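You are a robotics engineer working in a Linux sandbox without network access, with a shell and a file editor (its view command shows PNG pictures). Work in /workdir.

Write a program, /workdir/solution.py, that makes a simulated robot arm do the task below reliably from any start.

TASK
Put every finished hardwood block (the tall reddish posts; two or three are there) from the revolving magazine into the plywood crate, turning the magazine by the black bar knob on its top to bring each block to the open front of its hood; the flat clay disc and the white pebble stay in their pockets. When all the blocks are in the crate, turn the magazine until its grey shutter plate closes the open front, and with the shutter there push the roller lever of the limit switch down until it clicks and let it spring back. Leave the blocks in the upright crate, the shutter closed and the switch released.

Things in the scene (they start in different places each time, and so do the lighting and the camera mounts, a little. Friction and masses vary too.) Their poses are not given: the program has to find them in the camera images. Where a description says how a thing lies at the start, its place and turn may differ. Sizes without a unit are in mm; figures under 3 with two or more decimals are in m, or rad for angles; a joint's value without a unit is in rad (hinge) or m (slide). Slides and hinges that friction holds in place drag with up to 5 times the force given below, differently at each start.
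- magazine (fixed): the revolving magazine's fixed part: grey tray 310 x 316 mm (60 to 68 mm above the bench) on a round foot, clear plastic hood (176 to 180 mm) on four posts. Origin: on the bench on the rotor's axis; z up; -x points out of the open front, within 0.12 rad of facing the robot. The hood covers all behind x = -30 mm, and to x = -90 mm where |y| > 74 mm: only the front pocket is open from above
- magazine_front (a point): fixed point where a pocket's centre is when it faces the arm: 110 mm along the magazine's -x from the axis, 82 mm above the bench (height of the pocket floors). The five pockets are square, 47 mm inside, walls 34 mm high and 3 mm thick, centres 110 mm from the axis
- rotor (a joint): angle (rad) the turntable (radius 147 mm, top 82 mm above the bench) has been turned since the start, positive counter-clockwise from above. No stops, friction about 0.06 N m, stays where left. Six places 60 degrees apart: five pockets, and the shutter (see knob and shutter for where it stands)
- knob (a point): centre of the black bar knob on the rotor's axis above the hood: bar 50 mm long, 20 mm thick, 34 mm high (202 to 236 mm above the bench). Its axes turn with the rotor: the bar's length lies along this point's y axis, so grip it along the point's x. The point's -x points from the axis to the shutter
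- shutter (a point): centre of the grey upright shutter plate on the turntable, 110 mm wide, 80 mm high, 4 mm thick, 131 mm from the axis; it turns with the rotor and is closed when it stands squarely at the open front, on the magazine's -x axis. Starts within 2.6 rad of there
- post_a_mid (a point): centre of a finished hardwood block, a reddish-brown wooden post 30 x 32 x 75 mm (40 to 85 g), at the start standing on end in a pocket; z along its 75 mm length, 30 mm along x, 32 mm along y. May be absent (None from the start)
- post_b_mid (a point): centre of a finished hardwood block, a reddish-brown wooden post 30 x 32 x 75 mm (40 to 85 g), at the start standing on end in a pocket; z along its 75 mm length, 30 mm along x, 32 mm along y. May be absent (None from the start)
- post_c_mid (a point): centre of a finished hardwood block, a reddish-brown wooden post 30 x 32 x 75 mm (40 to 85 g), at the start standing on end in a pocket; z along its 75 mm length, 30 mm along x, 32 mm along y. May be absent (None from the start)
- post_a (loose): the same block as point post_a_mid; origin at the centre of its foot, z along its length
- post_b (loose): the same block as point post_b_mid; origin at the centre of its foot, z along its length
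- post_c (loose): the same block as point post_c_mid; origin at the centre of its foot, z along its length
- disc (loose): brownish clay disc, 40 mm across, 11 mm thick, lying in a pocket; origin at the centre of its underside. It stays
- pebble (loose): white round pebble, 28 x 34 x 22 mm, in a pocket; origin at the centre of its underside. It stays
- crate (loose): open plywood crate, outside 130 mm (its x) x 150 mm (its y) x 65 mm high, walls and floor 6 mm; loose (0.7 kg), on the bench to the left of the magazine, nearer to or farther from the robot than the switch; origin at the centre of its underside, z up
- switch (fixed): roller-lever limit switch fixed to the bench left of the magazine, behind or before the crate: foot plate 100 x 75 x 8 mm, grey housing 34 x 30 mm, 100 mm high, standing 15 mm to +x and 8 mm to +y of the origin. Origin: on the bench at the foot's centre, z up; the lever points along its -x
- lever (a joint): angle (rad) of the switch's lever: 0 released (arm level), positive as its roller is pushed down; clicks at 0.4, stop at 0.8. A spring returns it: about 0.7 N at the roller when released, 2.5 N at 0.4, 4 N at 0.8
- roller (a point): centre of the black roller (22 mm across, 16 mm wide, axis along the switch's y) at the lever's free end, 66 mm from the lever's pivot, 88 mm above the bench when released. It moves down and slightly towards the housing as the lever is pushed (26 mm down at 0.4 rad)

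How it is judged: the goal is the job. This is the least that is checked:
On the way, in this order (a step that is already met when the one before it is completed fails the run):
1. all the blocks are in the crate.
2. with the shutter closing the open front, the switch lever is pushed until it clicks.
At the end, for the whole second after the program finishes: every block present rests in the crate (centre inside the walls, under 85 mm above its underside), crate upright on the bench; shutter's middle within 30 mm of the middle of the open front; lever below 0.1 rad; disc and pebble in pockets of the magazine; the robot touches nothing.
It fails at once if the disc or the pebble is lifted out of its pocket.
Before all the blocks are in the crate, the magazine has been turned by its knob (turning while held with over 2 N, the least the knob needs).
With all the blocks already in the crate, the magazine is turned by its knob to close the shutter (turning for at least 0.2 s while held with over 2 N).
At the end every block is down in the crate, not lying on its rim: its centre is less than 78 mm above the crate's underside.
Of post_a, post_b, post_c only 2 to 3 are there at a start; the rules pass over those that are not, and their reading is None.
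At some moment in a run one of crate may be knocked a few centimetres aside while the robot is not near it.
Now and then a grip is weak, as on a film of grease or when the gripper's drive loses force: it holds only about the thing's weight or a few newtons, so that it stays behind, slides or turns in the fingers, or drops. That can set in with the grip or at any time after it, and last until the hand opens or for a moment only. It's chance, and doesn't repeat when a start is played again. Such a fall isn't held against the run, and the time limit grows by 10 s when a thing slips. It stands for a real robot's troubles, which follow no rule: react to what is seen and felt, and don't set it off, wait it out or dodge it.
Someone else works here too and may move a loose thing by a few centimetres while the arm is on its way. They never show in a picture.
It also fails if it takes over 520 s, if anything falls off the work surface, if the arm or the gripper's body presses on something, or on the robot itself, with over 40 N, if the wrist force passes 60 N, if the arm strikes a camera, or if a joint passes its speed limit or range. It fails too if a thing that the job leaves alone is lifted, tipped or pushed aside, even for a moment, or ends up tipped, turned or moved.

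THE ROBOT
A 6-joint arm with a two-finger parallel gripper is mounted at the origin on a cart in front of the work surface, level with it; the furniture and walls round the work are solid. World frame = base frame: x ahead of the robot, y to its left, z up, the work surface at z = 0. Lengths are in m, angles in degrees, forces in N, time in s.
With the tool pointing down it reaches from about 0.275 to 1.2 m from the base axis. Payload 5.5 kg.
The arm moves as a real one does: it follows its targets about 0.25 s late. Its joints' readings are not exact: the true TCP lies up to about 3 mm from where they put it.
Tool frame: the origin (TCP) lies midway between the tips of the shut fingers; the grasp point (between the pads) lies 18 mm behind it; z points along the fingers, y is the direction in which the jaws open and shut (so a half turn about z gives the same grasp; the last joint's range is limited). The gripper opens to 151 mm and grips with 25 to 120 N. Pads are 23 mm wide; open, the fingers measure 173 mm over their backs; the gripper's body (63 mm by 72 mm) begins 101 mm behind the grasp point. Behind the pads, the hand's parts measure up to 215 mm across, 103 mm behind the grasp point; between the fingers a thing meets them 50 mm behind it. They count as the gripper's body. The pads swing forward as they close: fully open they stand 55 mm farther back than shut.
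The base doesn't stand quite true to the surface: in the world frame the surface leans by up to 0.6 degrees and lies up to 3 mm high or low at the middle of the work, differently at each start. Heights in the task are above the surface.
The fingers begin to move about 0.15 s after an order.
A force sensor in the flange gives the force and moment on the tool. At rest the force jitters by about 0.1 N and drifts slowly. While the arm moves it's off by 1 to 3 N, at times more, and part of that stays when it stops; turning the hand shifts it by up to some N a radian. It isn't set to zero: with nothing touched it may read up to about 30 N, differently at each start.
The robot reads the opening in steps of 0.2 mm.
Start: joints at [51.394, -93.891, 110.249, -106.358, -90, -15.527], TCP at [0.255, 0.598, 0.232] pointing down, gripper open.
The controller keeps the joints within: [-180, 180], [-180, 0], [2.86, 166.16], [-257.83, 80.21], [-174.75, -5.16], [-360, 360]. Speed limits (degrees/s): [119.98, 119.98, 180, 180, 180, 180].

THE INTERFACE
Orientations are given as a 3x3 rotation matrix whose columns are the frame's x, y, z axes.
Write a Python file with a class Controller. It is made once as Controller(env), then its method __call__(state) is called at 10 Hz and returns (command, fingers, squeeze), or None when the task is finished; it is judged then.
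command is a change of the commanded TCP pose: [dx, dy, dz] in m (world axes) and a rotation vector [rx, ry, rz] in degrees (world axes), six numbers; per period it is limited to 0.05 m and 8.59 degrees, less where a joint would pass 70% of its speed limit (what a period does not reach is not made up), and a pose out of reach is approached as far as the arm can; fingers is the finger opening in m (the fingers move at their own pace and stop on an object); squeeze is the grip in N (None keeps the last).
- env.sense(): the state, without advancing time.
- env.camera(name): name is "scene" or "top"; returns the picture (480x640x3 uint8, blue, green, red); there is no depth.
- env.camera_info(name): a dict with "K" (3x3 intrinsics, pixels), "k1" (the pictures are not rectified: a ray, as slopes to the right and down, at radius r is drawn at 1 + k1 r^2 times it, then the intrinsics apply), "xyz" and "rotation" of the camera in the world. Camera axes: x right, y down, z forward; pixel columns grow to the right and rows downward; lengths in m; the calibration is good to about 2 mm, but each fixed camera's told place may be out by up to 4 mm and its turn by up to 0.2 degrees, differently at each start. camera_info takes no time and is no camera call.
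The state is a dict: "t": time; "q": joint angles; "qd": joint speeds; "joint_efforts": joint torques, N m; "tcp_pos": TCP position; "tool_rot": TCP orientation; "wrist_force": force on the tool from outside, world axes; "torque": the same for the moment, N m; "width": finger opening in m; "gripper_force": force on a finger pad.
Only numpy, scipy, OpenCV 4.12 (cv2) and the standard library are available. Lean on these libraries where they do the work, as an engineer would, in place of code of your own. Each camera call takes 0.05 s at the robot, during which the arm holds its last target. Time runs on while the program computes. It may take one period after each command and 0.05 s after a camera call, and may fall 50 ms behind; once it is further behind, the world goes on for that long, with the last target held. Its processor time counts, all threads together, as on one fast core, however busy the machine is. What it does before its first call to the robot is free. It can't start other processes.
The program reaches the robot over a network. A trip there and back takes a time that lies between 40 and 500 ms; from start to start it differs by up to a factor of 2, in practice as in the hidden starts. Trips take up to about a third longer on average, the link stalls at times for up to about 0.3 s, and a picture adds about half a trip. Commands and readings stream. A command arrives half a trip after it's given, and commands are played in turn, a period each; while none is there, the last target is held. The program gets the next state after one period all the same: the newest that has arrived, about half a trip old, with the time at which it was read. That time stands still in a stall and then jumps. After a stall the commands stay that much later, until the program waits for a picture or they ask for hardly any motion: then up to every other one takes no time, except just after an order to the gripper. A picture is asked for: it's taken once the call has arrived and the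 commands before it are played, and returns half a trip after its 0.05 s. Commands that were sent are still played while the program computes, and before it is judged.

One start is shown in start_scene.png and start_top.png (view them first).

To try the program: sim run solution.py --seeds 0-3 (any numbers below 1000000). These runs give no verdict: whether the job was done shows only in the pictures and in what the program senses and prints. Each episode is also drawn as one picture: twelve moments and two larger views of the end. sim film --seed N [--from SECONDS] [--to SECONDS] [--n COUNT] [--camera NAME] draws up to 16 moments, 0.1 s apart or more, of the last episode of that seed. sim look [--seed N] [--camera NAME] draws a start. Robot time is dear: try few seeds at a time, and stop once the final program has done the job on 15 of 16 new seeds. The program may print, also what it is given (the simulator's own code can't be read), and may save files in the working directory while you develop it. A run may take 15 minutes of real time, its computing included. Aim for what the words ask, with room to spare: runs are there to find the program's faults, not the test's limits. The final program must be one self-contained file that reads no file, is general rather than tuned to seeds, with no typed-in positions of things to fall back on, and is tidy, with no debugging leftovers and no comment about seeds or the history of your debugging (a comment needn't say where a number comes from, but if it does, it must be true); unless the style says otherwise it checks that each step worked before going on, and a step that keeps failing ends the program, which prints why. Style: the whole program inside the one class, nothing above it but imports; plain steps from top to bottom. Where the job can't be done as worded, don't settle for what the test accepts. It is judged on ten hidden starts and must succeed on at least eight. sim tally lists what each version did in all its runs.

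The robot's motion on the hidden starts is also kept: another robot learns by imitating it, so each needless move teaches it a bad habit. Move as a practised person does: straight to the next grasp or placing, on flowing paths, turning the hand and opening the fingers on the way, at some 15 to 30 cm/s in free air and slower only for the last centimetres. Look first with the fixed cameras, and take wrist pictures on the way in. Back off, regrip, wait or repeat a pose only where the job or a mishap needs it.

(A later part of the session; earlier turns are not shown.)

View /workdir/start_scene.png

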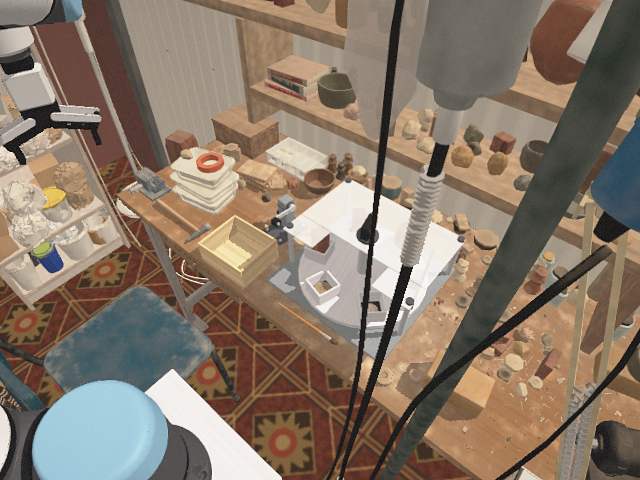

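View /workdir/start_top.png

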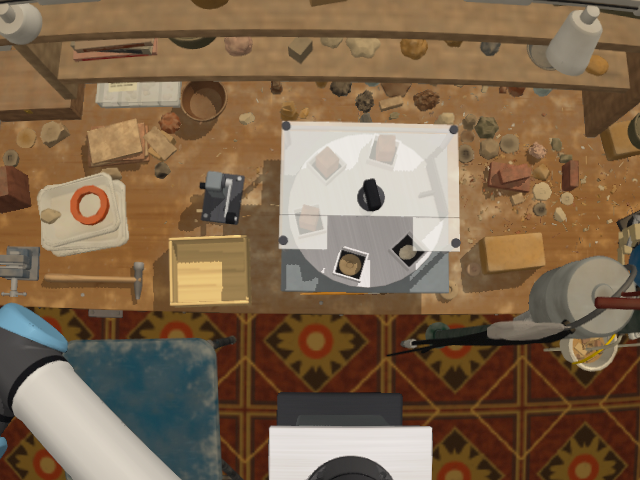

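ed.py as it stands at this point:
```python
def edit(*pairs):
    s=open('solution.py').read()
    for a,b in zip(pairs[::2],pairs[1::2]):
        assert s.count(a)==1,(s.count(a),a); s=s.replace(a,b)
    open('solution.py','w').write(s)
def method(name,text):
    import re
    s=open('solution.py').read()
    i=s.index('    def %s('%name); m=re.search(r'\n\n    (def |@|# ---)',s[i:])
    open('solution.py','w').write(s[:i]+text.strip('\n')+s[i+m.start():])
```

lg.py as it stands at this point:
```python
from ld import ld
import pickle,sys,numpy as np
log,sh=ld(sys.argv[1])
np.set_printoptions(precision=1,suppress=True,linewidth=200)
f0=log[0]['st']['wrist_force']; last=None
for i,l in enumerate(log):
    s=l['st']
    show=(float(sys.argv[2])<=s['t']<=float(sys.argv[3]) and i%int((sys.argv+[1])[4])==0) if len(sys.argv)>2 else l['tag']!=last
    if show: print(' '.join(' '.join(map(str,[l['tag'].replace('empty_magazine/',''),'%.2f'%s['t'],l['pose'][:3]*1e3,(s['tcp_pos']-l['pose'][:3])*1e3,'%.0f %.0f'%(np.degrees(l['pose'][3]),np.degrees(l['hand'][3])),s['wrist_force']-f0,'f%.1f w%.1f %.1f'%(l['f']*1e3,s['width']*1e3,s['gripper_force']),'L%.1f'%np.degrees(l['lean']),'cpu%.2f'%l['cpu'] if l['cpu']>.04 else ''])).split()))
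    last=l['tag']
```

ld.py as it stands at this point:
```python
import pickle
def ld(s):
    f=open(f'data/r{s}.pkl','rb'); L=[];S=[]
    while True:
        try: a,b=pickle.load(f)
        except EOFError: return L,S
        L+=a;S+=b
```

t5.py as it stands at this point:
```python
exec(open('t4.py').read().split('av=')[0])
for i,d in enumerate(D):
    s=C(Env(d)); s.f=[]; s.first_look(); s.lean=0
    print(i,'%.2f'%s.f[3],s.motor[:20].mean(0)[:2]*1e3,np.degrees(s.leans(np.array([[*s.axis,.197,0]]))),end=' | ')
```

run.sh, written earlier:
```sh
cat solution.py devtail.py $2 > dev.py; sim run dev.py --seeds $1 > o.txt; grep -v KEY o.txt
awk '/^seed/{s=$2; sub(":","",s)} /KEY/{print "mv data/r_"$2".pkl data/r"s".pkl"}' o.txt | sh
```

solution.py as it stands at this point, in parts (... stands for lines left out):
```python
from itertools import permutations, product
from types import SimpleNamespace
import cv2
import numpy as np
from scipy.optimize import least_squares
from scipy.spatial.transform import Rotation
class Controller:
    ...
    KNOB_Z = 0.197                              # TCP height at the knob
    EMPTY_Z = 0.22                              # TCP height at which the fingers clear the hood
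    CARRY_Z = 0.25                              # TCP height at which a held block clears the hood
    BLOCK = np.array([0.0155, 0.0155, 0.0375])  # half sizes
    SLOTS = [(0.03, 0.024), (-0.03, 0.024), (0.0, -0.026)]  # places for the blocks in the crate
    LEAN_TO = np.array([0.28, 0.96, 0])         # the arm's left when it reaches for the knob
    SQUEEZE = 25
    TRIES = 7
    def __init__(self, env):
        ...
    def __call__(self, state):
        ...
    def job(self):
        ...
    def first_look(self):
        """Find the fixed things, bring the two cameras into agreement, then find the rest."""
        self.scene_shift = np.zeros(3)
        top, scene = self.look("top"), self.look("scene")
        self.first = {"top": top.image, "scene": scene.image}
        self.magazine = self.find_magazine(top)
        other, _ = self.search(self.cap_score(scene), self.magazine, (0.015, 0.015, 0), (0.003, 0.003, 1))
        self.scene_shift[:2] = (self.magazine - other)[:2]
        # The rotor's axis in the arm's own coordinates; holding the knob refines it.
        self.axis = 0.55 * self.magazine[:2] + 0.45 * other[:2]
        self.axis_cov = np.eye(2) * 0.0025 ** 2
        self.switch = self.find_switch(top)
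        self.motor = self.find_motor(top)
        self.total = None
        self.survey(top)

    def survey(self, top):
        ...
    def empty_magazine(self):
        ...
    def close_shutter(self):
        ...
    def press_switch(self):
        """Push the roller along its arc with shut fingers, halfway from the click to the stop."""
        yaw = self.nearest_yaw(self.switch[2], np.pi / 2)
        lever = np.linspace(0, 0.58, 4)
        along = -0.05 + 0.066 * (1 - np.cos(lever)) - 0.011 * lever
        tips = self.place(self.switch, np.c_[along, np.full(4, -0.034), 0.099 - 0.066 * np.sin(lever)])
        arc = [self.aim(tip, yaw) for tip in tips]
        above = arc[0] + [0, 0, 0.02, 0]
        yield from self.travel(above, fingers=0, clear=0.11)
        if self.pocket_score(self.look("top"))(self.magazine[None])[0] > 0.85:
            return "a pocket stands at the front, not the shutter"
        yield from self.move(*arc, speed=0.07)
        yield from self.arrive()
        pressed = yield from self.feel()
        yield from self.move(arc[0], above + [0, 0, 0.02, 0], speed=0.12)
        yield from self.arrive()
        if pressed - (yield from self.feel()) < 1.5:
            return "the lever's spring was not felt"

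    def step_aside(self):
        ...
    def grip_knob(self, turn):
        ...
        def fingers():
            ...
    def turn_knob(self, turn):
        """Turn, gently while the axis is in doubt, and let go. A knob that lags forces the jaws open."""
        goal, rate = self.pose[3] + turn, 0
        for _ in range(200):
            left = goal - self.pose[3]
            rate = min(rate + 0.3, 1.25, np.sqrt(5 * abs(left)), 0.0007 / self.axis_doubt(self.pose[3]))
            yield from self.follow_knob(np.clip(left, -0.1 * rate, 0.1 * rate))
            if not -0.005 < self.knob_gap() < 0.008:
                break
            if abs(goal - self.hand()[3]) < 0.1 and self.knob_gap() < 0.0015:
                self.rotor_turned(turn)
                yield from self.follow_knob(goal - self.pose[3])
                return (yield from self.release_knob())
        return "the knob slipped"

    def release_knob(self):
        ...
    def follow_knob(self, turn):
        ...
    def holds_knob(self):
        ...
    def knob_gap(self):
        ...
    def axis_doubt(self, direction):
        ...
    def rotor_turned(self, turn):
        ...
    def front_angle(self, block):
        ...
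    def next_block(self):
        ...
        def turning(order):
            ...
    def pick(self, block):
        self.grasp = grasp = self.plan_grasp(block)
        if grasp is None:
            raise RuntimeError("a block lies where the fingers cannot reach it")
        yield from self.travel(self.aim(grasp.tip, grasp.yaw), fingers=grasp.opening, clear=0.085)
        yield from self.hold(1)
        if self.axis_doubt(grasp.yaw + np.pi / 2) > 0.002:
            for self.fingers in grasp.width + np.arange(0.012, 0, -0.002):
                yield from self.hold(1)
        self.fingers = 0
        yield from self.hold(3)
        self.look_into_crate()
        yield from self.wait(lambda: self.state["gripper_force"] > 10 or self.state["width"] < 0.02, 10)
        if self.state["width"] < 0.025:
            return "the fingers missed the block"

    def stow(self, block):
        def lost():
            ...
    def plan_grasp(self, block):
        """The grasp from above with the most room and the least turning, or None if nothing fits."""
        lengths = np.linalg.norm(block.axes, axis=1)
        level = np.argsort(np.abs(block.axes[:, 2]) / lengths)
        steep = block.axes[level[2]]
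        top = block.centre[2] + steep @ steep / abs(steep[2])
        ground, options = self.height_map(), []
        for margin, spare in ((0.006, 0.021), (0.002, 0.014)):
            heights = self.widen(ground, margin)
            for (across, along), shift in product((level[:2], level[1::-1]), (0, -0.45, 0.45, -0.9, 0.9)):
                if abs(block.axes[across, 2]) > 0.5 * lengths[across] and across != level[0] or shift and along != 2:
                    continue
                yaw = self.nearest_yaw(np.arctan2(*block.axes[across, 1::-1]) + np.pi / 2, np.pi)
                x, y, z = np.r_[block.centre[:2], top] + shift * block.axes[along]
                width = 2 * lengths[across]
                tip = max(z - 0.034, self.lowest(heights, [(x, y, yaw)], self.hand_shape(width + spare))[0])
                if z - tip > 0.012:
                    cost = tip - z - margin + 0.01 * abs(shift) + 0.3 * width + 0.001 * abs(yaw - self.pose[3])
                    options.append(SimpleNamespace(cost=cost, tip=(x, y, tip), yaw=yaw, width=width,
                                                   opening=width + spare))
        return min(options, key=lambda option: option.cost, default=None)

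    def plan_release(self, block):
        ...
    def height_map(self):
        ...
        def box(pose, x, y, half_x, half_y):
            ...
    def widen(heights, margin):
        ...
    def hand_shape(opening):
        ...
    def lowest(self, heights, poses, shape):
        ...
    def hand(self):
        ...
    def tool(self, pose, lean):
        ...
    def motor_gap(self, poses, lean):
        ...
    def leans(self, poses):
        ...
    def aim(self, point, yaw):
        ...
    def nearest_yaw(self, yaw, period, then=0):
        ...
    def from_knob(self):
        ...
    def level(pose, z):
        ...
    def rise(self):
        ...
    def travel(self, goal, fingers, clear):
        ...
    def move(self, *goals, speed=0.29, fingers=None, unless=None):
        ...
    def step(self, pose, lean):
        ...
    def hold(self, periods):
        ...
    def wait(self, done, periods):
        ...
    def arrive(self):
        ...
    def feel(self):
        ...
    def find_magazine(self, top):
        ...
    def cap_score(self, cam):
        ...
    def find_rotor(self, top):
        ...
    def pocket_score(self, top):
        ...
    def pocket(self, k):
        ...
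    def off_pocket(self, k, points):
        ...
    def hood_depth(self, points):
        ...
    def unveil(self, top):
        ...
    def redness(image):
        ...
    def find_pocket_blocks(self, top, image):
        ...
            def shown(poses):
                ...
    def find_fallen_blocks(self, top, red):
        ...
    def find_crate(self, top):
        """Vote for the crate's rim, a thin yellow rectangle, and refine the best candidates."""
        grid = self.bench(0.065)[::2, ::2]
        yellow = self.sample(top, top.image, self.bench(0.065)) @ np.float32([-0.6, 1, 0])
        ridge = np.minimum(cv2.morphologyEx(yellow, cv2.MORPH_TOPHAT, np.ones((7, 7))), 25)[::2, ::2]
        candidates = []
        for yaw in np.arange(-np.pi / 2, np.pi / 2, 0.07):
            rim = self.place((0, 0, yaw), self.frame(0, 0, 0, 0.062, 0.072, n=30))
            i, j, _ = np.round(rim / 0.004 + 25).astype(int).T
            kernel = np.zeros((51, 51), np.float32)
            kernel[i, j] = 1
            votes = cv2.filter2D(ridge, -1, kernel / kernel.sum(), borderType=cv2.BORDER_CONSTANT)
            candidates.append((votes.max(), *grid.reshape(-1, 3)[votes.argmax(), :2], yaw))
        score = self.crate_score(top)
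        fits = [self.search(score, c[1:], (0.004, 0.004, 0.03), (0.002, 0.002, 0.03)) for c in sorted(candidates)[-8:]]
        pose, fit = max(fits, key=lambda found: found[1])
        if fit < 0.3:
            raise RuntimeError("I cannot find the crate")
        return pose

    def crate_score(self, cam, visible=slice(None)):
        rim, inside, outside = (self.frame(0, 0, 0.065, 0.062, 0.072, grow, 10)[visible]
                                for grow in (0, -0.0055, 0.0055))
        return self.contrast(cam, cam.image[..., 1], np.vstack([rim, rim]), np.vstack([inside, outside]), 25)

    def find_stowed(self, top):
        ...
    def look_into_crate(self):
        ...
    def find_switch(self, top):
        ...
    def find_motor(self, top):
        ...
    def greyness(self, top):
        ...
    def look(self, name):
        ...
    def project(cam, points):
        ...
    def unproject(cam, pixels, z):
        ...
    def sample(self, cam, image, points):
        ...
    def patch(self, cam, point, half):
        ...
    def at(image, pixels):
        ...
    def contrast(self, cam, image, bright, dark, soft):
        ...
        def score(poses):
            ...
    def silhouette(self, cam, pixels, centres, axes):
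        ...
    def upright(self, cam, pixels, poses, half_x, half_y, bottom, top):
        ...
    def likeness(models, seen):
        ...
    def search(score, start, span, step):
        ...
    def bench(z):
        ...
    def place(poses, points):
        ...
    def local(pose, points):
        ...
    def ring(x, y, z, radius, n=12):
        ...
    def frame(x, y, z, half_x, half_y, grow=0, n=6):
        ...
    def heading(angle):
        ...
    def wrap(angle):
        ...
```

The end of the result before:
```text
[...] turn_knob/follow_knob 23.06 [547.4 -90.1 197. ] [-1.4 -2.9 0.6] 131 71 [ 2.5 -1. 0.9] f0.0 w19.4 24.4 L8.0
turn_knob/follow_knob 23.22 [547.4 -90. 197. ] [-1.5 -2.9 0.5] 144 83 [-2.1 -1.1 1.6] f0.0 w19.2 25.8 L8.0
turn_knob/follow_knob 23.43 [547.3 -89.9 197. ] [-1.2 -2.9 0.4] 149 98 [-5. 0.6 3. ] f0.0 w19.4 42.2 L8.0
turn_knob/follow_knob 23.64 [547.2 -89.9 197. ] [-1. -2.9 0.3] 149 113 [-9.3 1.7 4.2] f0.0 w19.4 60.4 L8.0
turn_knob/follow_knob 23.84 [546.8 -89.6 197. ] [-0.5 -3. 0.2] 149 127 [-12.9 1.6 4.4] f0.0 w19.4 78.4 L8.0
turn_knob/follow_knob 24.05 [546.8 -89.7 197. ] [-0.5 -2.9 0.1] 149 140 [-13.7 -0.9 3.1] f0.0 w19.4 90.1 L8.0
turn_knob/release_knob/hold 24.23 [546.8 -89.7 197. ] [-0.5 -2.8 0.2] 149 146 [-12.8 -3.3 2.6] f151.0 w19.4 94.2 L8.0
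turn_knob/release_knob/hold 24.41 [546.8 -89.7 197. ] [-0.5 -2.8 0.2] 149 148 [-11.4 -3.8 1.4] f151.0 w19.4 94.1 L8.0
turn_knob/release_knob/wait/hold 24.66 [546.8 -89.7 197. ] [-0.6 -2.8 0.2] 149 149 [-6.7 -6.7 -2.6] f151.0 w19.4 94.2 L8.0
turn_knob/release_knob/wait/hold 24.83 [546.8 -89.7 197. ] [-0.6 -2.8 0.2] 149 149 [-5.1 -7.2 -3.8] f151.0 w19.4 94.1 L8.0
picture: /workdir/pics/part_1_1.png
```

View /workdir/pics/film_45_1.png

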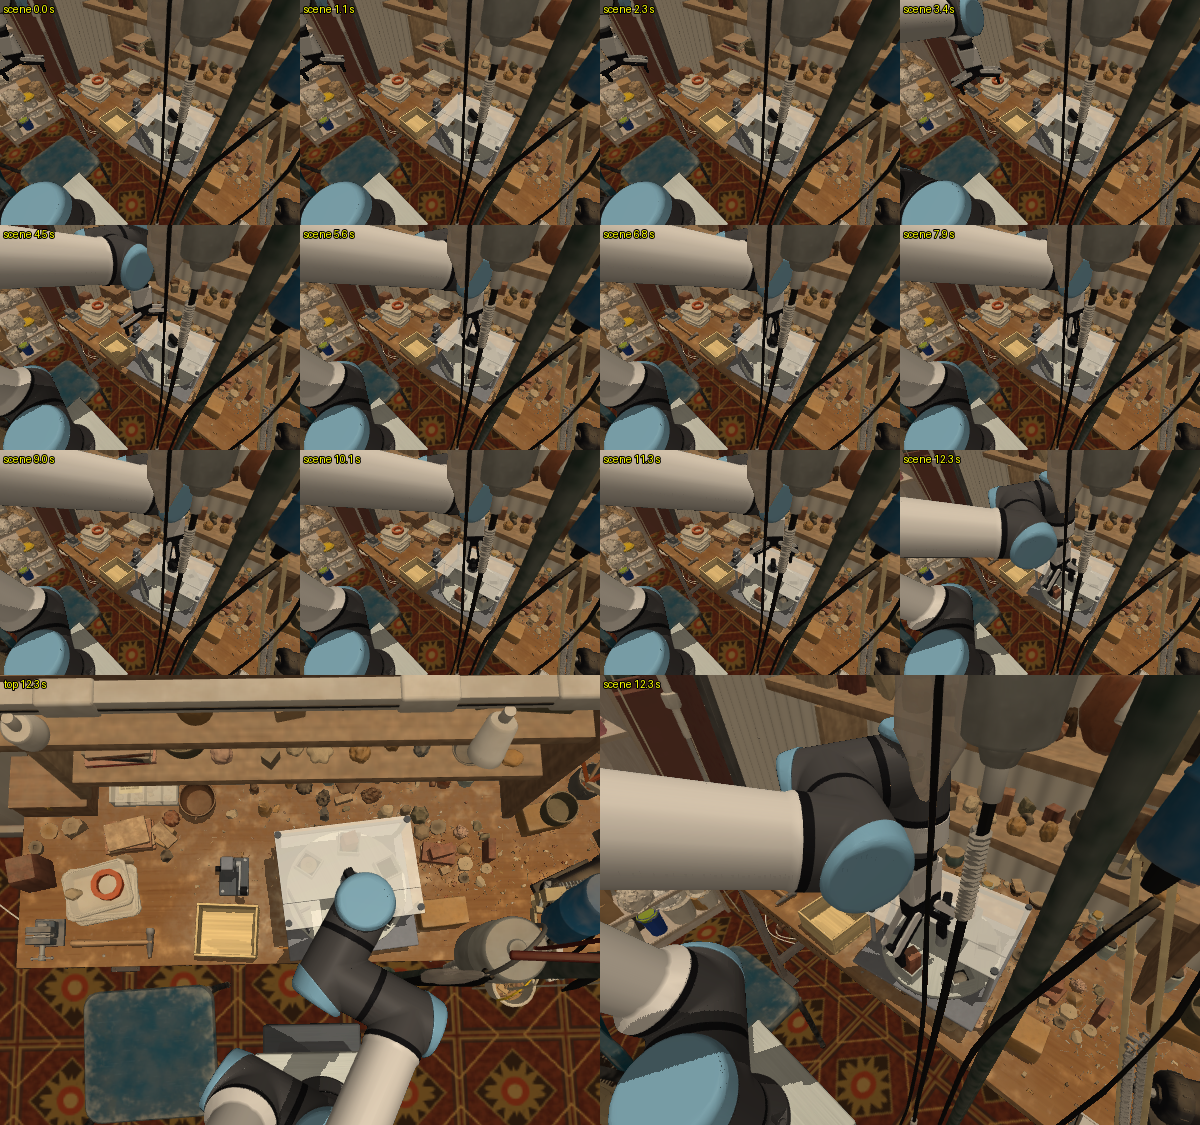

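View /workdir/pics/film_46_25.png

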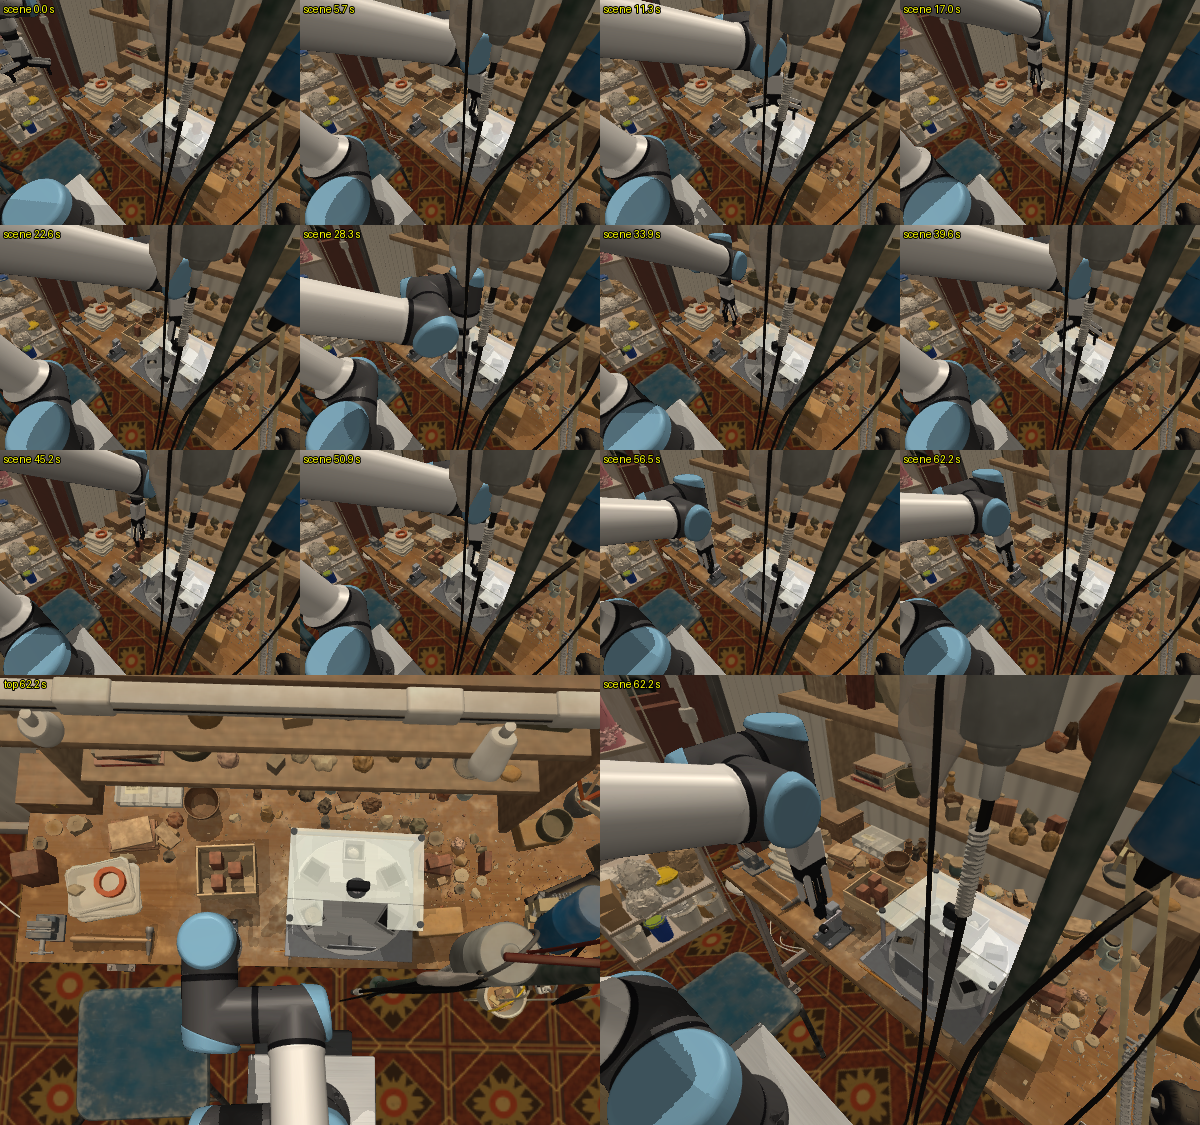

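```bash
cd /workdir; python3 - <<'E'
from ed import *
method('travel','''
    def travel(self, goal, fingers, z):
        """Across at height z and down in one sweep, setting the fingers as soon as they are past the knob."""
        def opening():
            along, across = np.abs(self.local(self.pose[[0, 1, 3]], self.axis))
            return fingers if along > 0.052 or across > 0.13 or self.pose[2] > 0.24 else self.fingers

        way, speed = self.rise(), 0.29
        if self.from_knob() < 0.02:
            span = np.linalg.norm((goal - self.pose)[:2])
            if span > 0.18:
                way = [self.level(self.pose + (goal - self.pose) * 0.12 / span, self.KNOB_Z)]
            elif abs(self.local(goal[[0, 1, 3]], self.axis)[0]) > 0.065:
                z, speed = self.KNOB_Z, 0.2
            else:
                way, speed = [self.level(self.pose, z)], 0.15
        yield from self.move(*way, self.level(goal, z), goal, speed=speed, fingers=opening)
''')
edit("self.travel(above, fingers=0, clear=0.11)","self.travel(above, 0, self.EMPTY_Z)",
"fingers=grasp.opening, clear=0.085)","grasp.opening, max(self.CARRY_Z, grasp.tip[2] + 0.08))",
"(0.006, 0.021)","(0.006, 0.024)","0.0025 ** 2","0.003 ** 2",
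"""                    cost = tip - z - margin + 0.01 * abs(shift) + 0.3 * width + 0.001 * abs(yaw - self.pose[3])
""","""                    off_knob = abs(self.local(np.array([x, y, yaw]), self.magazine)[0])
                    cost = tip - z - margin + 0.01 * abs(shift) + 0.3 * width - 0.3 * off_knob * block.in_pocket
""","with the most room and the least turning, or None","with the most room for the hand, or None",
"""            yield from self.follow_knob(np.clip(left""","""            # The drive does not yield, so a leaning hand's opening has to follow the slanted bar's width.
            self.fingers = 0.0186 + 0.027 * self.lean * abs(self.LEAN_TO[:2] @ self.heading(self.pose[3] + np.pi / 2))
            yield from self.follow_knob(np.clip(left""")
E
sh run.sh 1-6
```

```text
seed 1: ran (49.72 s, 0.48 s of it while the program computed)
  peaks (forces smoothed over 0.04 s; joint_speed as a share of its limit): {'wrist_N': 30.72, 'joint_speed': 0.4}; upsets: ['crate knocked at 42.5 s']
  printed:
    Done: blocks in the crate, shutter closed, switch pressed and released.
    felt-seen [ 3.1 -3.8] felt-top [ 4.1 -6.3] maxlean 9.7 n 2
seed 2: ran (49.7 s, 0.5 s of it while the program computed)
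  peaks (forces smoothed over 0.04 s; joint_speed as a share of its limit): {'wrist_N': 33.0, 'joint_speed': 0.4}; upsets: ['crate was moved 19 mm at 17.5 s']
  printed:
    Done: blocks in the crate, shutter closed, switch pressed and released.
    felt-seen [ 0.4 -3.7] felt-top [-3.2 -3.2] maxlean 1.7 n 2
seed 3: ran (65.88 s, 0.59 s of it while the program computed)
  peaks (forces smoothed over 0.04 s; joint_speed as a share of its limit): {'wrist_N': 28.22, 'joint_speed': 0.53}; upsets: ['crate was moved 25 mm at 3.9 s', 'crate knocked at 41.6 s']
  printed:
    Done: blocks in the crate, shutter closed, switch pressed and released.
    felt-seen [1.5 0.6] felt-top [0.1 1.4] maxlean 2.3 n 3
seed 4: ran (49.09 s, 0.5 s of it while the program computed)
  peaks (forces smoothed over 0.04 s; joint_speed as a share of its limit): {'wrist_N': 16.21, 'joint_speed': 0.4}
  printed:
    Done: blocks in the crate, shutter closed, switch pressed and released.
    felt-seen [ 4.  -2.3] felt-top [ 5.8 -2. ] maxlean 2.3 n 2
seed 5: ran (74.96 s, 0.88 s of it while the program computed)
  peaks (forces smoothed over 0.04 s; joint_speed as a share of its limit): {'wrist_N': 48.11, 'joint_speed': 0.55}; upsets: ['crate knocked at 24.3 s']
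  printed:
    Looking again: the block slipped out of the fingers
    Done: blocks in the crate, shutter closed, switch pressed and released.
    felt-seen [ 2.3 -1.6] felt-top [ 2.8 -1.9] maxlean 0.0 n 3
seed 6: ran (48.66 s, 0.53 s of it while the program computed)
  peaks (forces smoothed over 0.04 s; joint_speed as a share of its limit): {'wrist_N': 11.58, 'joint_speed': 0.4}; upsets: ['crate knocked at 9.2 s']
  printed:
    Done: blocks in the crate, shutter closed, switch pressed and released.
    felt-seen [-1.2 -1.6] felt-top [-0.4 -0.4] maxlean 0.0 n 2
seed 1 drawn, picture: /workdir/pics/film_52_1.png
seed 2 drawn, picture: /workdir/pics/film_52_2.png
seed 3 drawn, picture: /workdir/pics/film_52_3.png
seed 4 drawn, picture: /workdir/pics/film_52_4.png
seed 5 drawn, picture: /workdir/pics/film_52_5.png
seed 6 drawn, picture: /workdir/pics/film_52_6.png
6 run
```

```bash
cd /workdir; python3 lg.py 2 | sed -n 8,16p; python3 lg.py 5; cat > sh.py <<'E'
from ld import ld
import sys,cv2,numpy as np
def grid(L,n): 
    L=list(L)
    while len(L)%n: L.append(L[0]*0)
    return np.vstack([np.hstack(L[i:i+n]) for i in range(0,len(L),n)])
if __name__=='__main__':
  L=[]
  for s in sys.argv[1:]:
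    log,sh=ld(s)
    for x in sh[2:]:
        im=x['cam']['image']; im=im[100:340,150:490].copy() if x['name']=='top' else cv2.resize(im[120:330,150:448],(340,240))
        cv2.putText(im,'%s %s %.1f'%(s,x['by'],log[min(x['i'],len(log)-1)]['st']['t']),(0,14),0,.5,(0,255,0)); L.append(im)
  cv2.imwrite('a.png',grid(L,5))
E
python3 sh.py 2 5 3
```

View /workdir/a.png

```text
pick/hold 13.29 [435.8 -28.3 123. ] [19.2 -2. 64.8] 148 137 [0.3 3.9 1.1] f55.0 w117.3 0.0 L0.0
pick/wait/hold 13.66 [435.8 -28.3 123. ] [ 2.2 -0.4 24.6] 148 147 [-0.3 3.1 -0.1] f0.0 w55.2 0.0 L0.0 cpu0.09
stow/move 14.63 [435.8 -28.3 126.5] [ 0.7 -0.3 -2.6] 148 148 [-3. 4.2 12.7] f0.0 w31.2 26.7 L0.0
stow/hold 17.16 [630.4 285.3 166. ] [-14.1 -25.9 68.9] 170 168 [-2.4 4.5 0.7] f0.0 w31.2 25.1 L0.0
stow/move 17.25 [630.4 285.3 162.6] [ -7.8 -14.7 61.5] 170 169 [-0.9 4.7 -0.5] f0.0 w31.2 25.1 L0.0
stow/wait/hold 18.97 [630.4 285.3 49. ] [ 0.4 0.1 88.9] 170 170 [-1.7 4.5 -0.4] f0.0 w31.2 25.1 L0.0
stow/hold 19.44 [630.4 285.3 49. ] [ 0.1 0. 24.9] 170 170 [-1.3 3.8 -1.6] f41.2 w31.2 25.1 L0.0
grip_knob/move 19.75 [630.4 285.3 52.4] [-0.1 -0. 2.1] 170 170 [-1.7 3.5 -0.8] f41.2 w31.2 25.1 L0.0
grip_knob/hold 22.19 [547.4 -39.8 197. ] [24.9 91.4 2.4] 85 109 [0.1 1.7 0.4] f45.0 w150.8 0.0 L1.1
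grip_knob/move 0.00 [258.2 591.4 231.6] [-3.4 6.6 0.5] 68 67 [0. 0. 0.] f151.0 w150.8 0.0 L0.0 cpu0.27
grip_knob/hold 4.73 [566. -16.3 197. ] [-49.8 102.4 1.4] 132 121 [-2.5 -1.3 0.2] f45.0 w150.8 0.0 L0.0
grip_knob/follow_knob 5.05 [566. -16.3 197. ] [-20.2 42.1 0.3] 132 127 [-2.9 -2.4 -0.5] f31.5 w150.8 0.0 L0.0
turn_knob/follow_knob 8.15 [566.4 -16. 197. ] [0. 0. 0.3] 130 132 [1.1 1.2 1.7] f18.6 w19.2 26.9 L0.0
turn_knob/release_knob/hold 11.15 [568.4 -15.2 197. ] [-0.1 0. 0.3] 87 90 [-2. 1.2 4.3] f151.0 w19.2 27.2 L0.0
turn_knob/release_knob/wait/hold 11.55 [568.4 -15.2 197. ] [0. 0. 0.3] 87 88 [-3.5 0.6 5.7] f151.0 w19.2 27.4 L0.0
pick/travel/move 11.96 [566.8 -15.1 197. ] [ 1.6 -0. 0. ] 88 87 [-1.2 -0.6 -0.3] f151.0 w32.1 0.0 L0.0
pick/hold 13.96 [457.6 -12.1 123. ] [23.9 -0.8 68.1] 153 139 [-2.1 -4. 1. ] f55.0 w131.9 0.0 L0.0
pick/wait/hold 14.33 [457.6 -12.1 123. ] [ 3.2 -0.2 32.4] 153 151 [-2.6 -5.3 0.1] f0.0 w65.8 0.0 L0.0 cpu0.11
stow/move 15.42 [457.6 -12.1 126.3] [ 0.6 -0.3 -2.5] 153 153 [-5. -4.9 11.5] f0.0 w29.1 26.6 L0.0
stow/hold 17.92 [642.9 281.5 166. ] [-20.4 -35.6 75.3] 180 177 [-0.4 -6.9 -0.1] f0.0 w29.1 25.2 L0.0
stow/move 18.01 [642.9 281.5 162.6] [-11.8 -21.4 69. ] 180 178 [-1. -6.2 0.5] f0.0 w29.1 25.2 L0.0
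stow/wait/hold 20.07 [642.9 281.5 49. ] [ 0.5 0.1 82.3] 180 180 [-2.6 -7.3 0.1] f0.0 w29.1 25.2 L0.0
stow/hold 20.43 [642.9 281.5 49. ] [ 0.3 0. 29. ] 180 180 [-1.6 -7.6 -1.1] f39.1 w29.1 25.2 L0.0
grip_knob/move 20.73 [642.9 281.5 52.5] [-0.1 -0. 2.1] 180 180 [-1.8 -8. -0.6] f39.1 w29.1 25.2 L0.0
grip_knob/hold 23.02 [568.3 -17.9 197. ] [ 28.3 107.4 3.8] 267 236 [ 2.8 -8.6 -0.8] f45.0 w150.8 0.0 L0.0
grip_knob/follow_knob 23.34 [568.3 -17.9 197. ] [11.7 43.2 0.5] 267 255 [ 3.2 -7.8 0.6] f21.7 w150.8 0.0 L0.0
turn_knob/follow_knob 24.56 [568.3 -17.9 197. ] [ 0.1 -0. 0.1] 266 267 [ 3.3 -7.4 2.2] f18.6 w19.2 26.7 L0.0
turn_knob/release_knob/hold 26.56 [568.4 -17.9 197. ] [-0. 0. 0.1] 206 208 [-3. -7.2 5.3] f151.0 w19.2 25.9 L0.0
turn_knob/release_knob/wait/hold 26.88 [568.4 -17.9 197. ] [-0. 0. 0.1] 206 206 [-2.9 -7.1 5.2] f151.0 w19.2 25.9 L0.0
pick/travel/move 27.33 [565. -17.8 197. ] [ 3.2 -0.1 -0.1] 206 206 [-0.1 -7.5 0. ] f151.0 w25.6 0.0 L0.0
pick/hold 28.66 [459.3 -12.2 123. ] [43.1 -2.7 71.7] 218 213 [ 0.2 -8.6 -0. ] f55.0 w143.7 0.0 L0.0
pick/wait/hold 29.06 [459.3 -12.2 123. ] [ 4.2 -0.4 29.8] 218 218 [ 1.1 -9.2 -1. ] f0.0 w76.5 0.0 L0.0 cpu0.10
stow/move 31.00 [459.3 -12.2 126.4] [-0.1 0.1 -3.5] 218 218 [ 0.1 -8.3 0.7] f0.0 w30.0 1.4 L0.0
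step_aside/hold 32.10 [538.5 107.8 250. ] [ -78.8 -120.3 -85.2] 202 218 [ 0.4 -9.2 -2. ] f40.0 w15.5 0.0 L0.0
step_aside/move 32.40 [533.8 112.6 250. ] [ -62.2 -107.5 -22.9] 202 216 [-0.1 -9.5 0.2] f40.0 w0.0 0.0 L0.0
step_aside/hold 34.38 [265.5 382. 250. ] [ 83.1 -80.4 0.1] 202 202 [-1.4 -8.3 -0.2] f40.0 w40.0 0.0 L0.0
pick/travel/move 34.56 [268.4 376.1 250. ] [ 49.5 -44.5 0. ] 202 202 [ 0.3 -7.9 -0.5] f55.0 w40.0 0.0 L0.0 cpu0.22
pick/hold 38.06 [461.9 -12.3 123. ] [-21.6 47.9 119. ] 218 216 [ 0.6 -7.6 1.4] f55.0 w55.0 0.0 L0.0
pick/wait/hold 38.52 [461.9 -12.3 123. ] [-0.4 2.4 44.3] 218 218 [ 0.9 -8.8 -0.3] f0.0 w55.0 0.0 L0.0 cpu0.10
stow/move 39.53 [461.9 -12.3 126.4] [ 0.2 -0.5 -2. ] 218 218 [-23. -5.2 40.7] f0.0 w29.3 26.3 L0.0
stow/hold 41.94 [645. 264.8 166. ] [-27.8 -44.8 78.9] 181 187 [-0.9 -7.2 0.8] f0.0 w29.1 25.3 L0.0
stow/move 42.04 [645. 264.8 162.6] [-16.1 -26.8 73.5] 181 185 [-1.2 -7.2 -0.1] f0.0 w29.1 25.3 L0.0
stow/wait/hold 43.99 [645. 264.8 49. ] [ 0.5 0.1 79.9] 181 181 [-1.3 -7.6 -1. ] f0.0 w29.1 25.3 L0.0
stow/hold 44.38 [645. 264.8 49. ] [ 0.3 0. 28.3] 181 181 [-1.7 -7.5 -1. ] f39.1 w29.1 25.3 L0.0
grip_knob/move 44.66 [645. 264.8 52.5] [-0.1 -0. 3.1] 181 181 [-1.2 -7. -1.3] f39.1 w29.1 25.3 L0.0
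grip_knob/hold 46.88 [568.3 -18. 197. ] [ 31.6 110.5 4.4] 206 196 [ 0.5 -7.8 -0.6] f45.0 w150.8 0.0 L0.0
grip_knob/follow_knob 47.19 [568.3 -18. 197. ] [13.7 46.6 0.7] 206 202 [-0.7 -8.8 -1.3] f21.5 w150.8 0.0 L0.0
turn_knob/follow_knob 48.38 [568.4 -17.9 197. ] [ 0. -0. 0.2] 205 206 [-1.6 -7.5 2.9] f18.6 w19.4 24.4 L0.0
turn_knob/release_knob/hold 50.37 [568.4 -18. 197. ] [-0. 0. 0.2] 146 148 [-5.8 -4.2 5.2] f151.0 w19.4 25.1 L0.0
turn_knob/release_knob/wait/hold 50.79 [568.4 -18. 197. ] [-0. 0. 0.2] 146 146 [-5. -3.8 4.6] f151.0 w19.4 25.3 L0.0
pick/travel/move 51.20 [565.6 -17.8 197. ] [ 2.8 -0.1 0. ] 147 146 [-2.7 -4.6 -0.4] f151.0 w28.4 0.0 L0.0
pick/hold 52.60 [460.6 -12.3 123. ] [29.6 -2. 67.7] 178 169 [-4. -6.6 -0.4] f55.0 w124.3 0.0 L0.0
pick/wait/hold 52.96 [460.6 -12.3 123. ] [ 3.3 -0.3 27.8] 178 177 [-2.2 -6.7 -0.9] f0.0 w60.5 0.0 L0.0 cpu0.10
stow/move 54.00 [460.6 -12.3 126.4] [ 0.5 -0.2 -2.8] 178 178 [-3.4 -6.8 9.4] f0.0 w29.1 26.3 L0.0
stow/hold 56.47 [676.1 217.3 166. ] [-33.1 -37.3 78.5] 91 105 [-2.7 -1.4 -0.1] f0.0 w29.1 25.2 L0.0
stow/move 56.57 [676.1 217.3 162.6] [-19.2 -22.3 72.9] 91 99 [-1.1 -1.3 1. ] f0.0 w29.1 25.2 L0.0
stow/wait/hold 58.48 [676.1 217.3 49. ] [ 0.5 0. 88.7] 91 91 [-0.9 -0.7 -0.4] f0.0 w29.1 25.2 L0.0
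stow/hold 58.92 [676.1 217.3 49. ] [ 0.2 0. 25.2] 91 91 [-0.8 -1.1 -0.7] f39.1 w29.1 25.2 L0.0
close_shutter/grip_knob/move 59.21 [676.1 217.3 52.5] [-0.1 -0. 1.6] 91 91 [-0.8 -1. -0.3] f39.1 w29.1 25.2 L0.0
close_shutter/grip_knob/hold 61.33 [568.3 -17.9 197. ] [ 47.8 101. 4.5] 146 122 [-2.1 -2.9 0.3] f45.0 w150.8 0.0 L0.0
close_shutter/grip_knob/follow_knob 61.61 [568.3 -17.9 197. ] [22.5 46.7 1. ] 146 135 [-3.8 -4.5 1.4] f21.5 w150.8 0.0 L0.0
close_shutter/turn_knob/follow_knob 62.72 [568.3 -17.9 197. ] [0. 0. 0.] 145 146 [-3.5 -4. 1.3] f18.6 w20.1 5.0 L0.0 cpu0.11
close_shutter/turn_knob/release_knob/hold 65.65 [568.3 -17.8 197. ] [-0. 0. 0.2] 87 89 [-4.2 -0.1 5.2] f151.0 w19.4 25.4 L0.0
close_shutter/turn_knob/release_knob/wait/hold 66.10 [568.3 -17.8 197. ] [-0. 0. 0.2] 87 87 [-3.7 0.5 5.6] f151.0 w19.4 25.5 L0.0
press_switch/travel/move 66.49 [566.4 -15. 197. ] [ 1.9 -2.8 0. ] 87 87 [-1.5 -0.6 0.6] f151.0 w27.0 0.0 L0.0
press_switch/move 68.47 [397.6 238.3 115.8] [ 22.8 -30.6 86.4] 100 98 [-1.2 -1.1 0.9] f0.0 w23.1 0.0 L0.0
press_switch/arrive/wait/hold 70.33 [402. 239. 62.8] [-4.3 -0.7 42.3] 100 100 [-1.2 -1.1 1.3] f0.0 w0.0 0.0 L0.0
press_switch/feel/hold 71.07 [402. 239. 62.8] [-0.6 -0. 3.2] 100 100 [-3. -0.7 3.2] f0.0 w-0.0 1.6 L0.0
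press_switch/move 71.25 [401.6 239. 66.3] [ 0.5 0.2 -2.3] 100 100 [-1.9 -0.3 3.3] f0.0 w0.0 1.8 L0.0
press_switch/arrive/wait/hold 72.14 [397.6 238.3 139. ] [ 3.2 0.5 -67.9] 100 100 [-3.1 -1.8 1.7] f0.0 w-0.0 1.0 L0.0
press_switch/feel/hold 72.95 [397.6 238.3 139. ] [ 0.2 0. -2.7] 100 100 [-2.2 -2. -0. ] f0.0 w0.0 0.0 L0.0
73.16 [397.6 238.3 139. ] [ 0.1 0. -0.6] 100 100 [-1.9 -2.1 -0.3] f0.0 w0.0 0.0 L0.0
```

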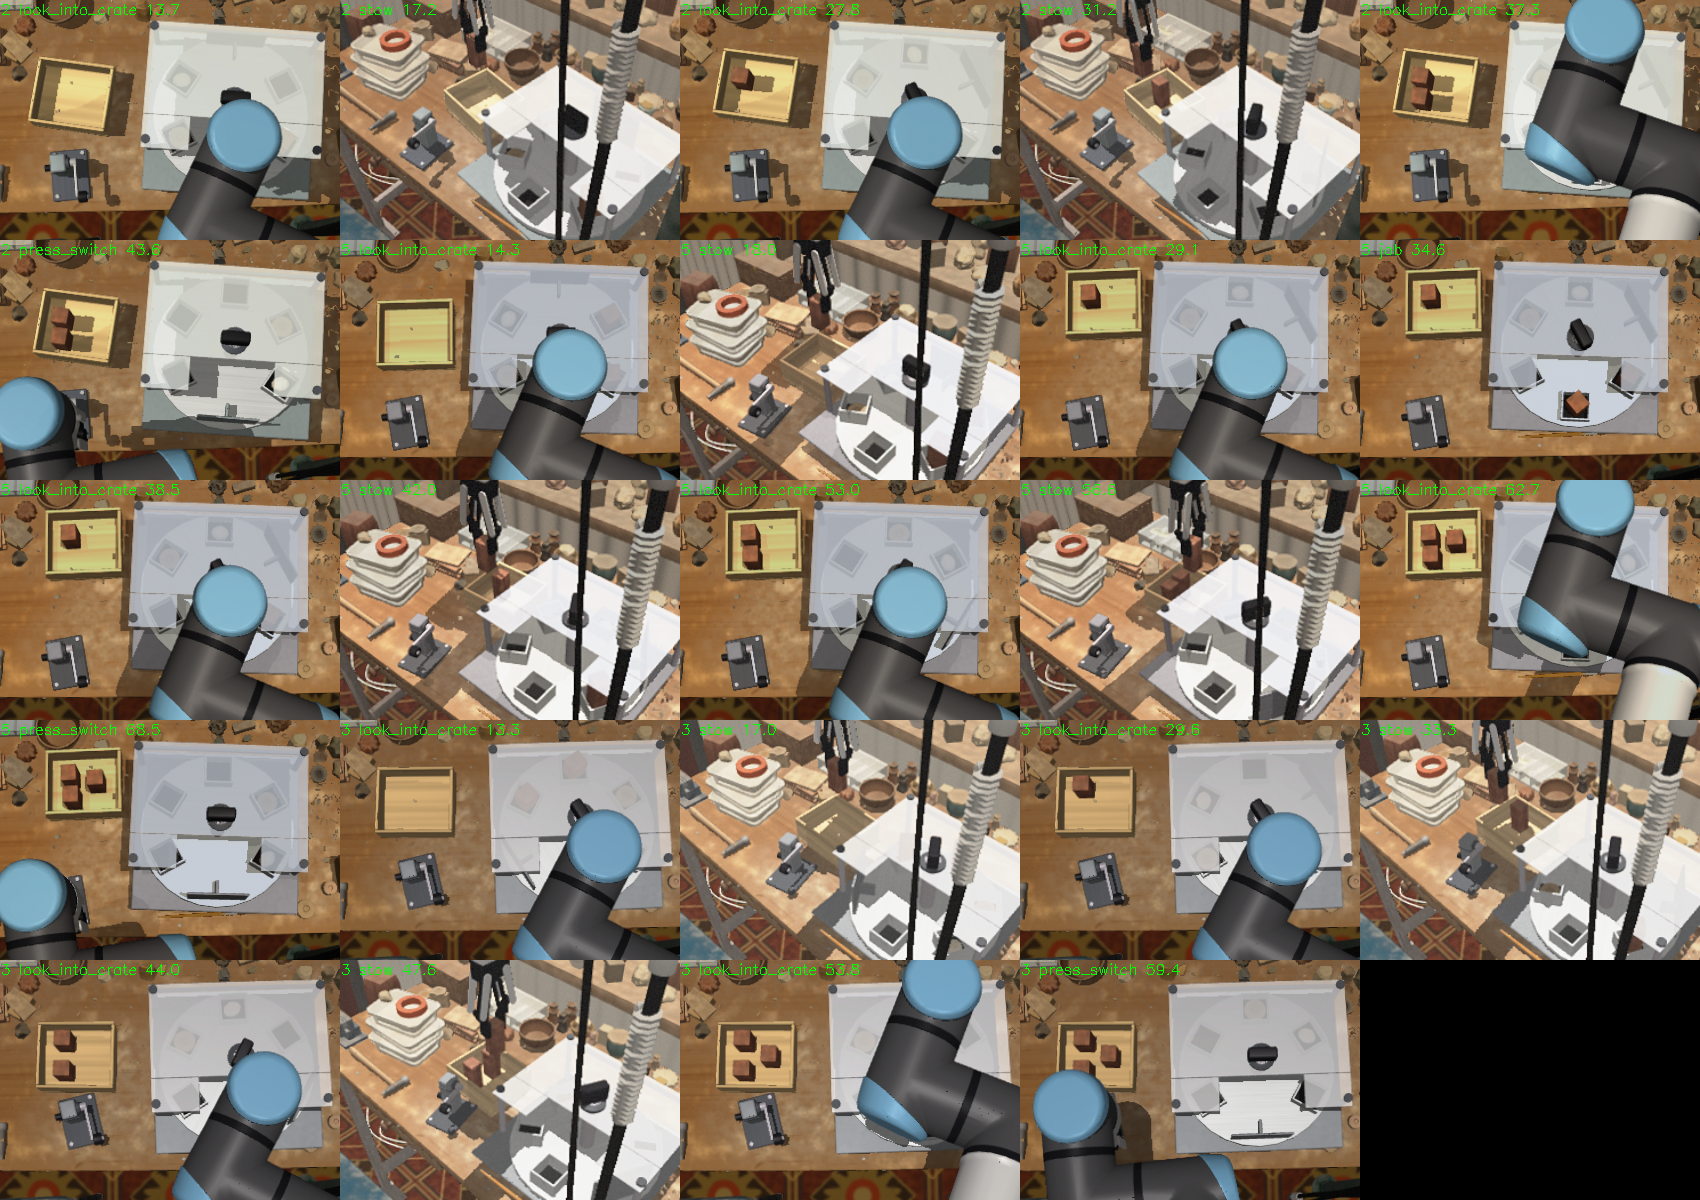

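```bash
cd /workdir; python3 - <<'E'
from ed import *
method('crate_score','''
    def track_crate(self, scene, reach):
        """Fit the part of the crate's rim that the scene camera sees past the hood, within reach of its last pose."""
        image = scene.image[..., 1].copy()
        pixels = self.patch(scene, np.r_[self.crate[:2], 0.065], 75)
        hidden = pixels[self.hood_depth(self.unproject(scene, pixels, 0.178)) > -0.004]
        image[hidden[:, 1], hidden[:, 0]] = np.nan
        lines = [self.frame(0, 0, 0.065, 0.062, 0.072, grow, 12) for grow in (0, -0.0075, 0.0075)]

        def score(poses):
            rim, inside, outside = (self.sample(scene, image, self.place(poses, line)) for line in lines)
            ridge = np.fmax(rim - np.maximum(inside, outside), 0)
            return (ridge / (ridge + 15)).mean(-1)
        return self.search(score, self.crate, (reach, reach, 5 * reach), (0.004, 0.004, 0.06))
''')
edit("        score = self.crate_score(top)\n","""        rim, inside, outside = (self.frame(0, 0, 0.065, 0.062, 0.072, grow, 10) for grow in (0, -0.0055, 0.0055))
        score = self.contrast(top, top.image[..., 1], np.vstack([rim, rim]), np.vstack([inside, outside]), 25)
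""")
E
cat > t9.py <<'E'
from ld import ld
from sh import grid
from solution import *
import sys,time
np.set_printoptions(precision=1,suppress=True,linewidth=200)
L=[]
for sd in sys.argv[1:]:
    log,sh=ld(sd)
    for i,x in enumerate(sh):
        if x['name']!='scene' or i<2: continue
        s=Controller(None); s.__dict__.update(x['vars']); c=SimpleNamespace(**x['cam']); c.image=c.image.astype(np.float32)
        t=time.process_time(); p,f=s.track_crate(c,.048); t=time.process_time()-t
        p0,f0=s.track_crate(c,.004)
        nx=[y for y in sh[i:] if y['name']=='top']
        if nx:
            tc=SimpleNamespace(**nx[0]['cam']); tc.image=tc.image.astype(np.float32); tr=s.find_crate(tc)
        else: tr=s.crate
        print(sd,'%.2f %.2f'%(f,f0),'moved',(p-s.crate)*1e3,'vs next',(p-tr)*1e3,'%.2f'%t)
        u,v=s.project(c,np.r_[p[:2],.08]).astype(int); im=cv2.resize(x['cam']['image'][v-50:v+50,u-55:u+55],None,fx=2.5,fy=2.5,interpolation=cv2.INTER_CUBIC)
        for q in s.project(c,s.place(p,s.frame(0,0,.065,.062,.072))): cv2.circle(im,tuple(np.round((q-[u-55,v-50])*2.5+.75).astype(int)),1,(255,0,0),-1)
        L.append(im)
cv2.imwrite('a.png',grid(L[:36],6))
E
OMP_NUM_THREADS=1 python3 t9.py 1 2 3 4 5 6 25
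cat > t5.py <<'E'
exec(open('t4.py').read().split('av=')[0])
for i,d in enumerate(D):
    s=C(Env(d)); s.f=[]; s.first_look(); p,f=s.track_crate(s.look('scene'),.048)
    print(i,'%.2f'%f,((p-s.crate)*1e3).round(),end=' | ')
E
python3 t5.py
```

View /workdir/a.png

```text
1 0.50 0.50 moved [ 1.  -1.5 15. ] vs next [ 1.  -1.5 15. ] 0.04
1 0.44 0.44 moved [1.  0.  7.5] vs next [ 0.8  0.3 10. ] 0.03
2 0.52 0.23 moved [19.5 -7.   7.5] vs next [ 2.2  1.5 10. ] 0.03
2 0.52 0.52 moved [ 2.   1.5 15. ] vs next [ 2.   1.5 15. ] 0.03
3 0.35 0.35 moved [5.  0.  7.5] vs next [4.8 0.  7.5] 0.02
3 0.43 0.43 moved [ 1.5 -2.   0. ] vs next [31.2  0.8  8.7] 0.03
3 0.34 0.34 moved [ 1.  -0.5 15. ] vs next [ 1.  -0.5 15. ] 0.03
4 0.77 0.77 moved [-2.5  1.  15. ] vs next [-2.7  1.3 10. ] 0.03
4 0.59 0.59 moved [-3.5  2.  22.5] vs next [-3.3  1.8 26.2] 0.02
5 0.44 0.44 moved [0.5 1.5 7.5] vs next [-62.   17.2 -12.5] 0.03
5 0.35 0.35 moved [  1.    2.5 -15. ] vs next [  1.    2.8 -15. ] 0.03
5 0.34 0.34 moved [1.  3.5 0. ] vs next [1.  3.5 0. ] 0.03
6 0.48 0.48 moved [1.5 3.  7.5] vs next [1.5 3.2 7.5] 0.02
6 0.43 0.43 moved [1.5 3.  7.5] vs next [1.5 3.  7.5] 0.03
25 0.58 0.58 moved [ 1.  -1.5  7.5] vs next [ 1.  -1.5  7.5] 0.03
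25 0.54 0.54 moved [ 0.5 -2.   7.5] vs next [ 0.5 -2.   3.7] 0.03
25 0.54 0.54 moved [ 0.5 -2.  -7.5] vs next [ 0.5 -2.  -3.8] 0.03
0 0.44 [2. 4. 7.] | 1 0.59 [ 2.  0. -8.] | 2 0.57 [3. 2. 0.] | 3 0.46 [ 2. -1. -8.] | 4 0.62 [-2.  2.  0.] | 5 0.52 [  1.   5. -22.] | 6 0.43 [  0.   4. -30.] | 7 0.64 [ 4.  4. -8.] | 8 0.50 [ 1. -1.  8.] | 9 0.53 [ 1.  2. -7.] | 10 0.59 [  1.   4. -15.] | 11 0.68 [1. 1. 8.] | 12 0.58 [-1. -2.  8.] | 13 0.47 [0. 1. 0.] | 14 0.62 [-1.  1.  0.] | 15 0.61 [19.  3. 15.] | 16 0.63 [  3.   2. -15.] | 17 0.66 [ 0.  3. -8.] | 18 0.54 [1. 3. 8.] | 19 0.64 [  2.   2. -15.] | 20 0.29 [ 0. -3.  8.] | 21 0.47 [ -1.   3. -30.] | 22 0.61 [ 3. -1. -8.] | 23 0.69 [-3.  0.  0.] | 24 0.44 [ 2.  0. 15.] | 25 0.58 [ 1. -2. -8.] | 26 0.57 [ 2.  0. 22.] | 27 0.63 [4. 1. 8.] | 28 0.64 [ 2.  2. -8.] | 29 0.59 [ 1.  2. -8.] | 30 0.38 [ -1.  -2. -15.] | 31 0.60 [ 0.  3. 30.] | 32 0.43 [ 1. -1. 15.] | 33 0.61 [  2.   2. -15.] | 34 0.45 [-1. -1. -8.] | 35 0.49 [ 1. -1. -8.] | 36 0.69 [ 2.  5. -7.] | 37 0.46 [ -1.  -6. -30.] | 38 0.63 [-1. -2.  0.] | 39 0.44 [ 4.  4. 23.] |
```

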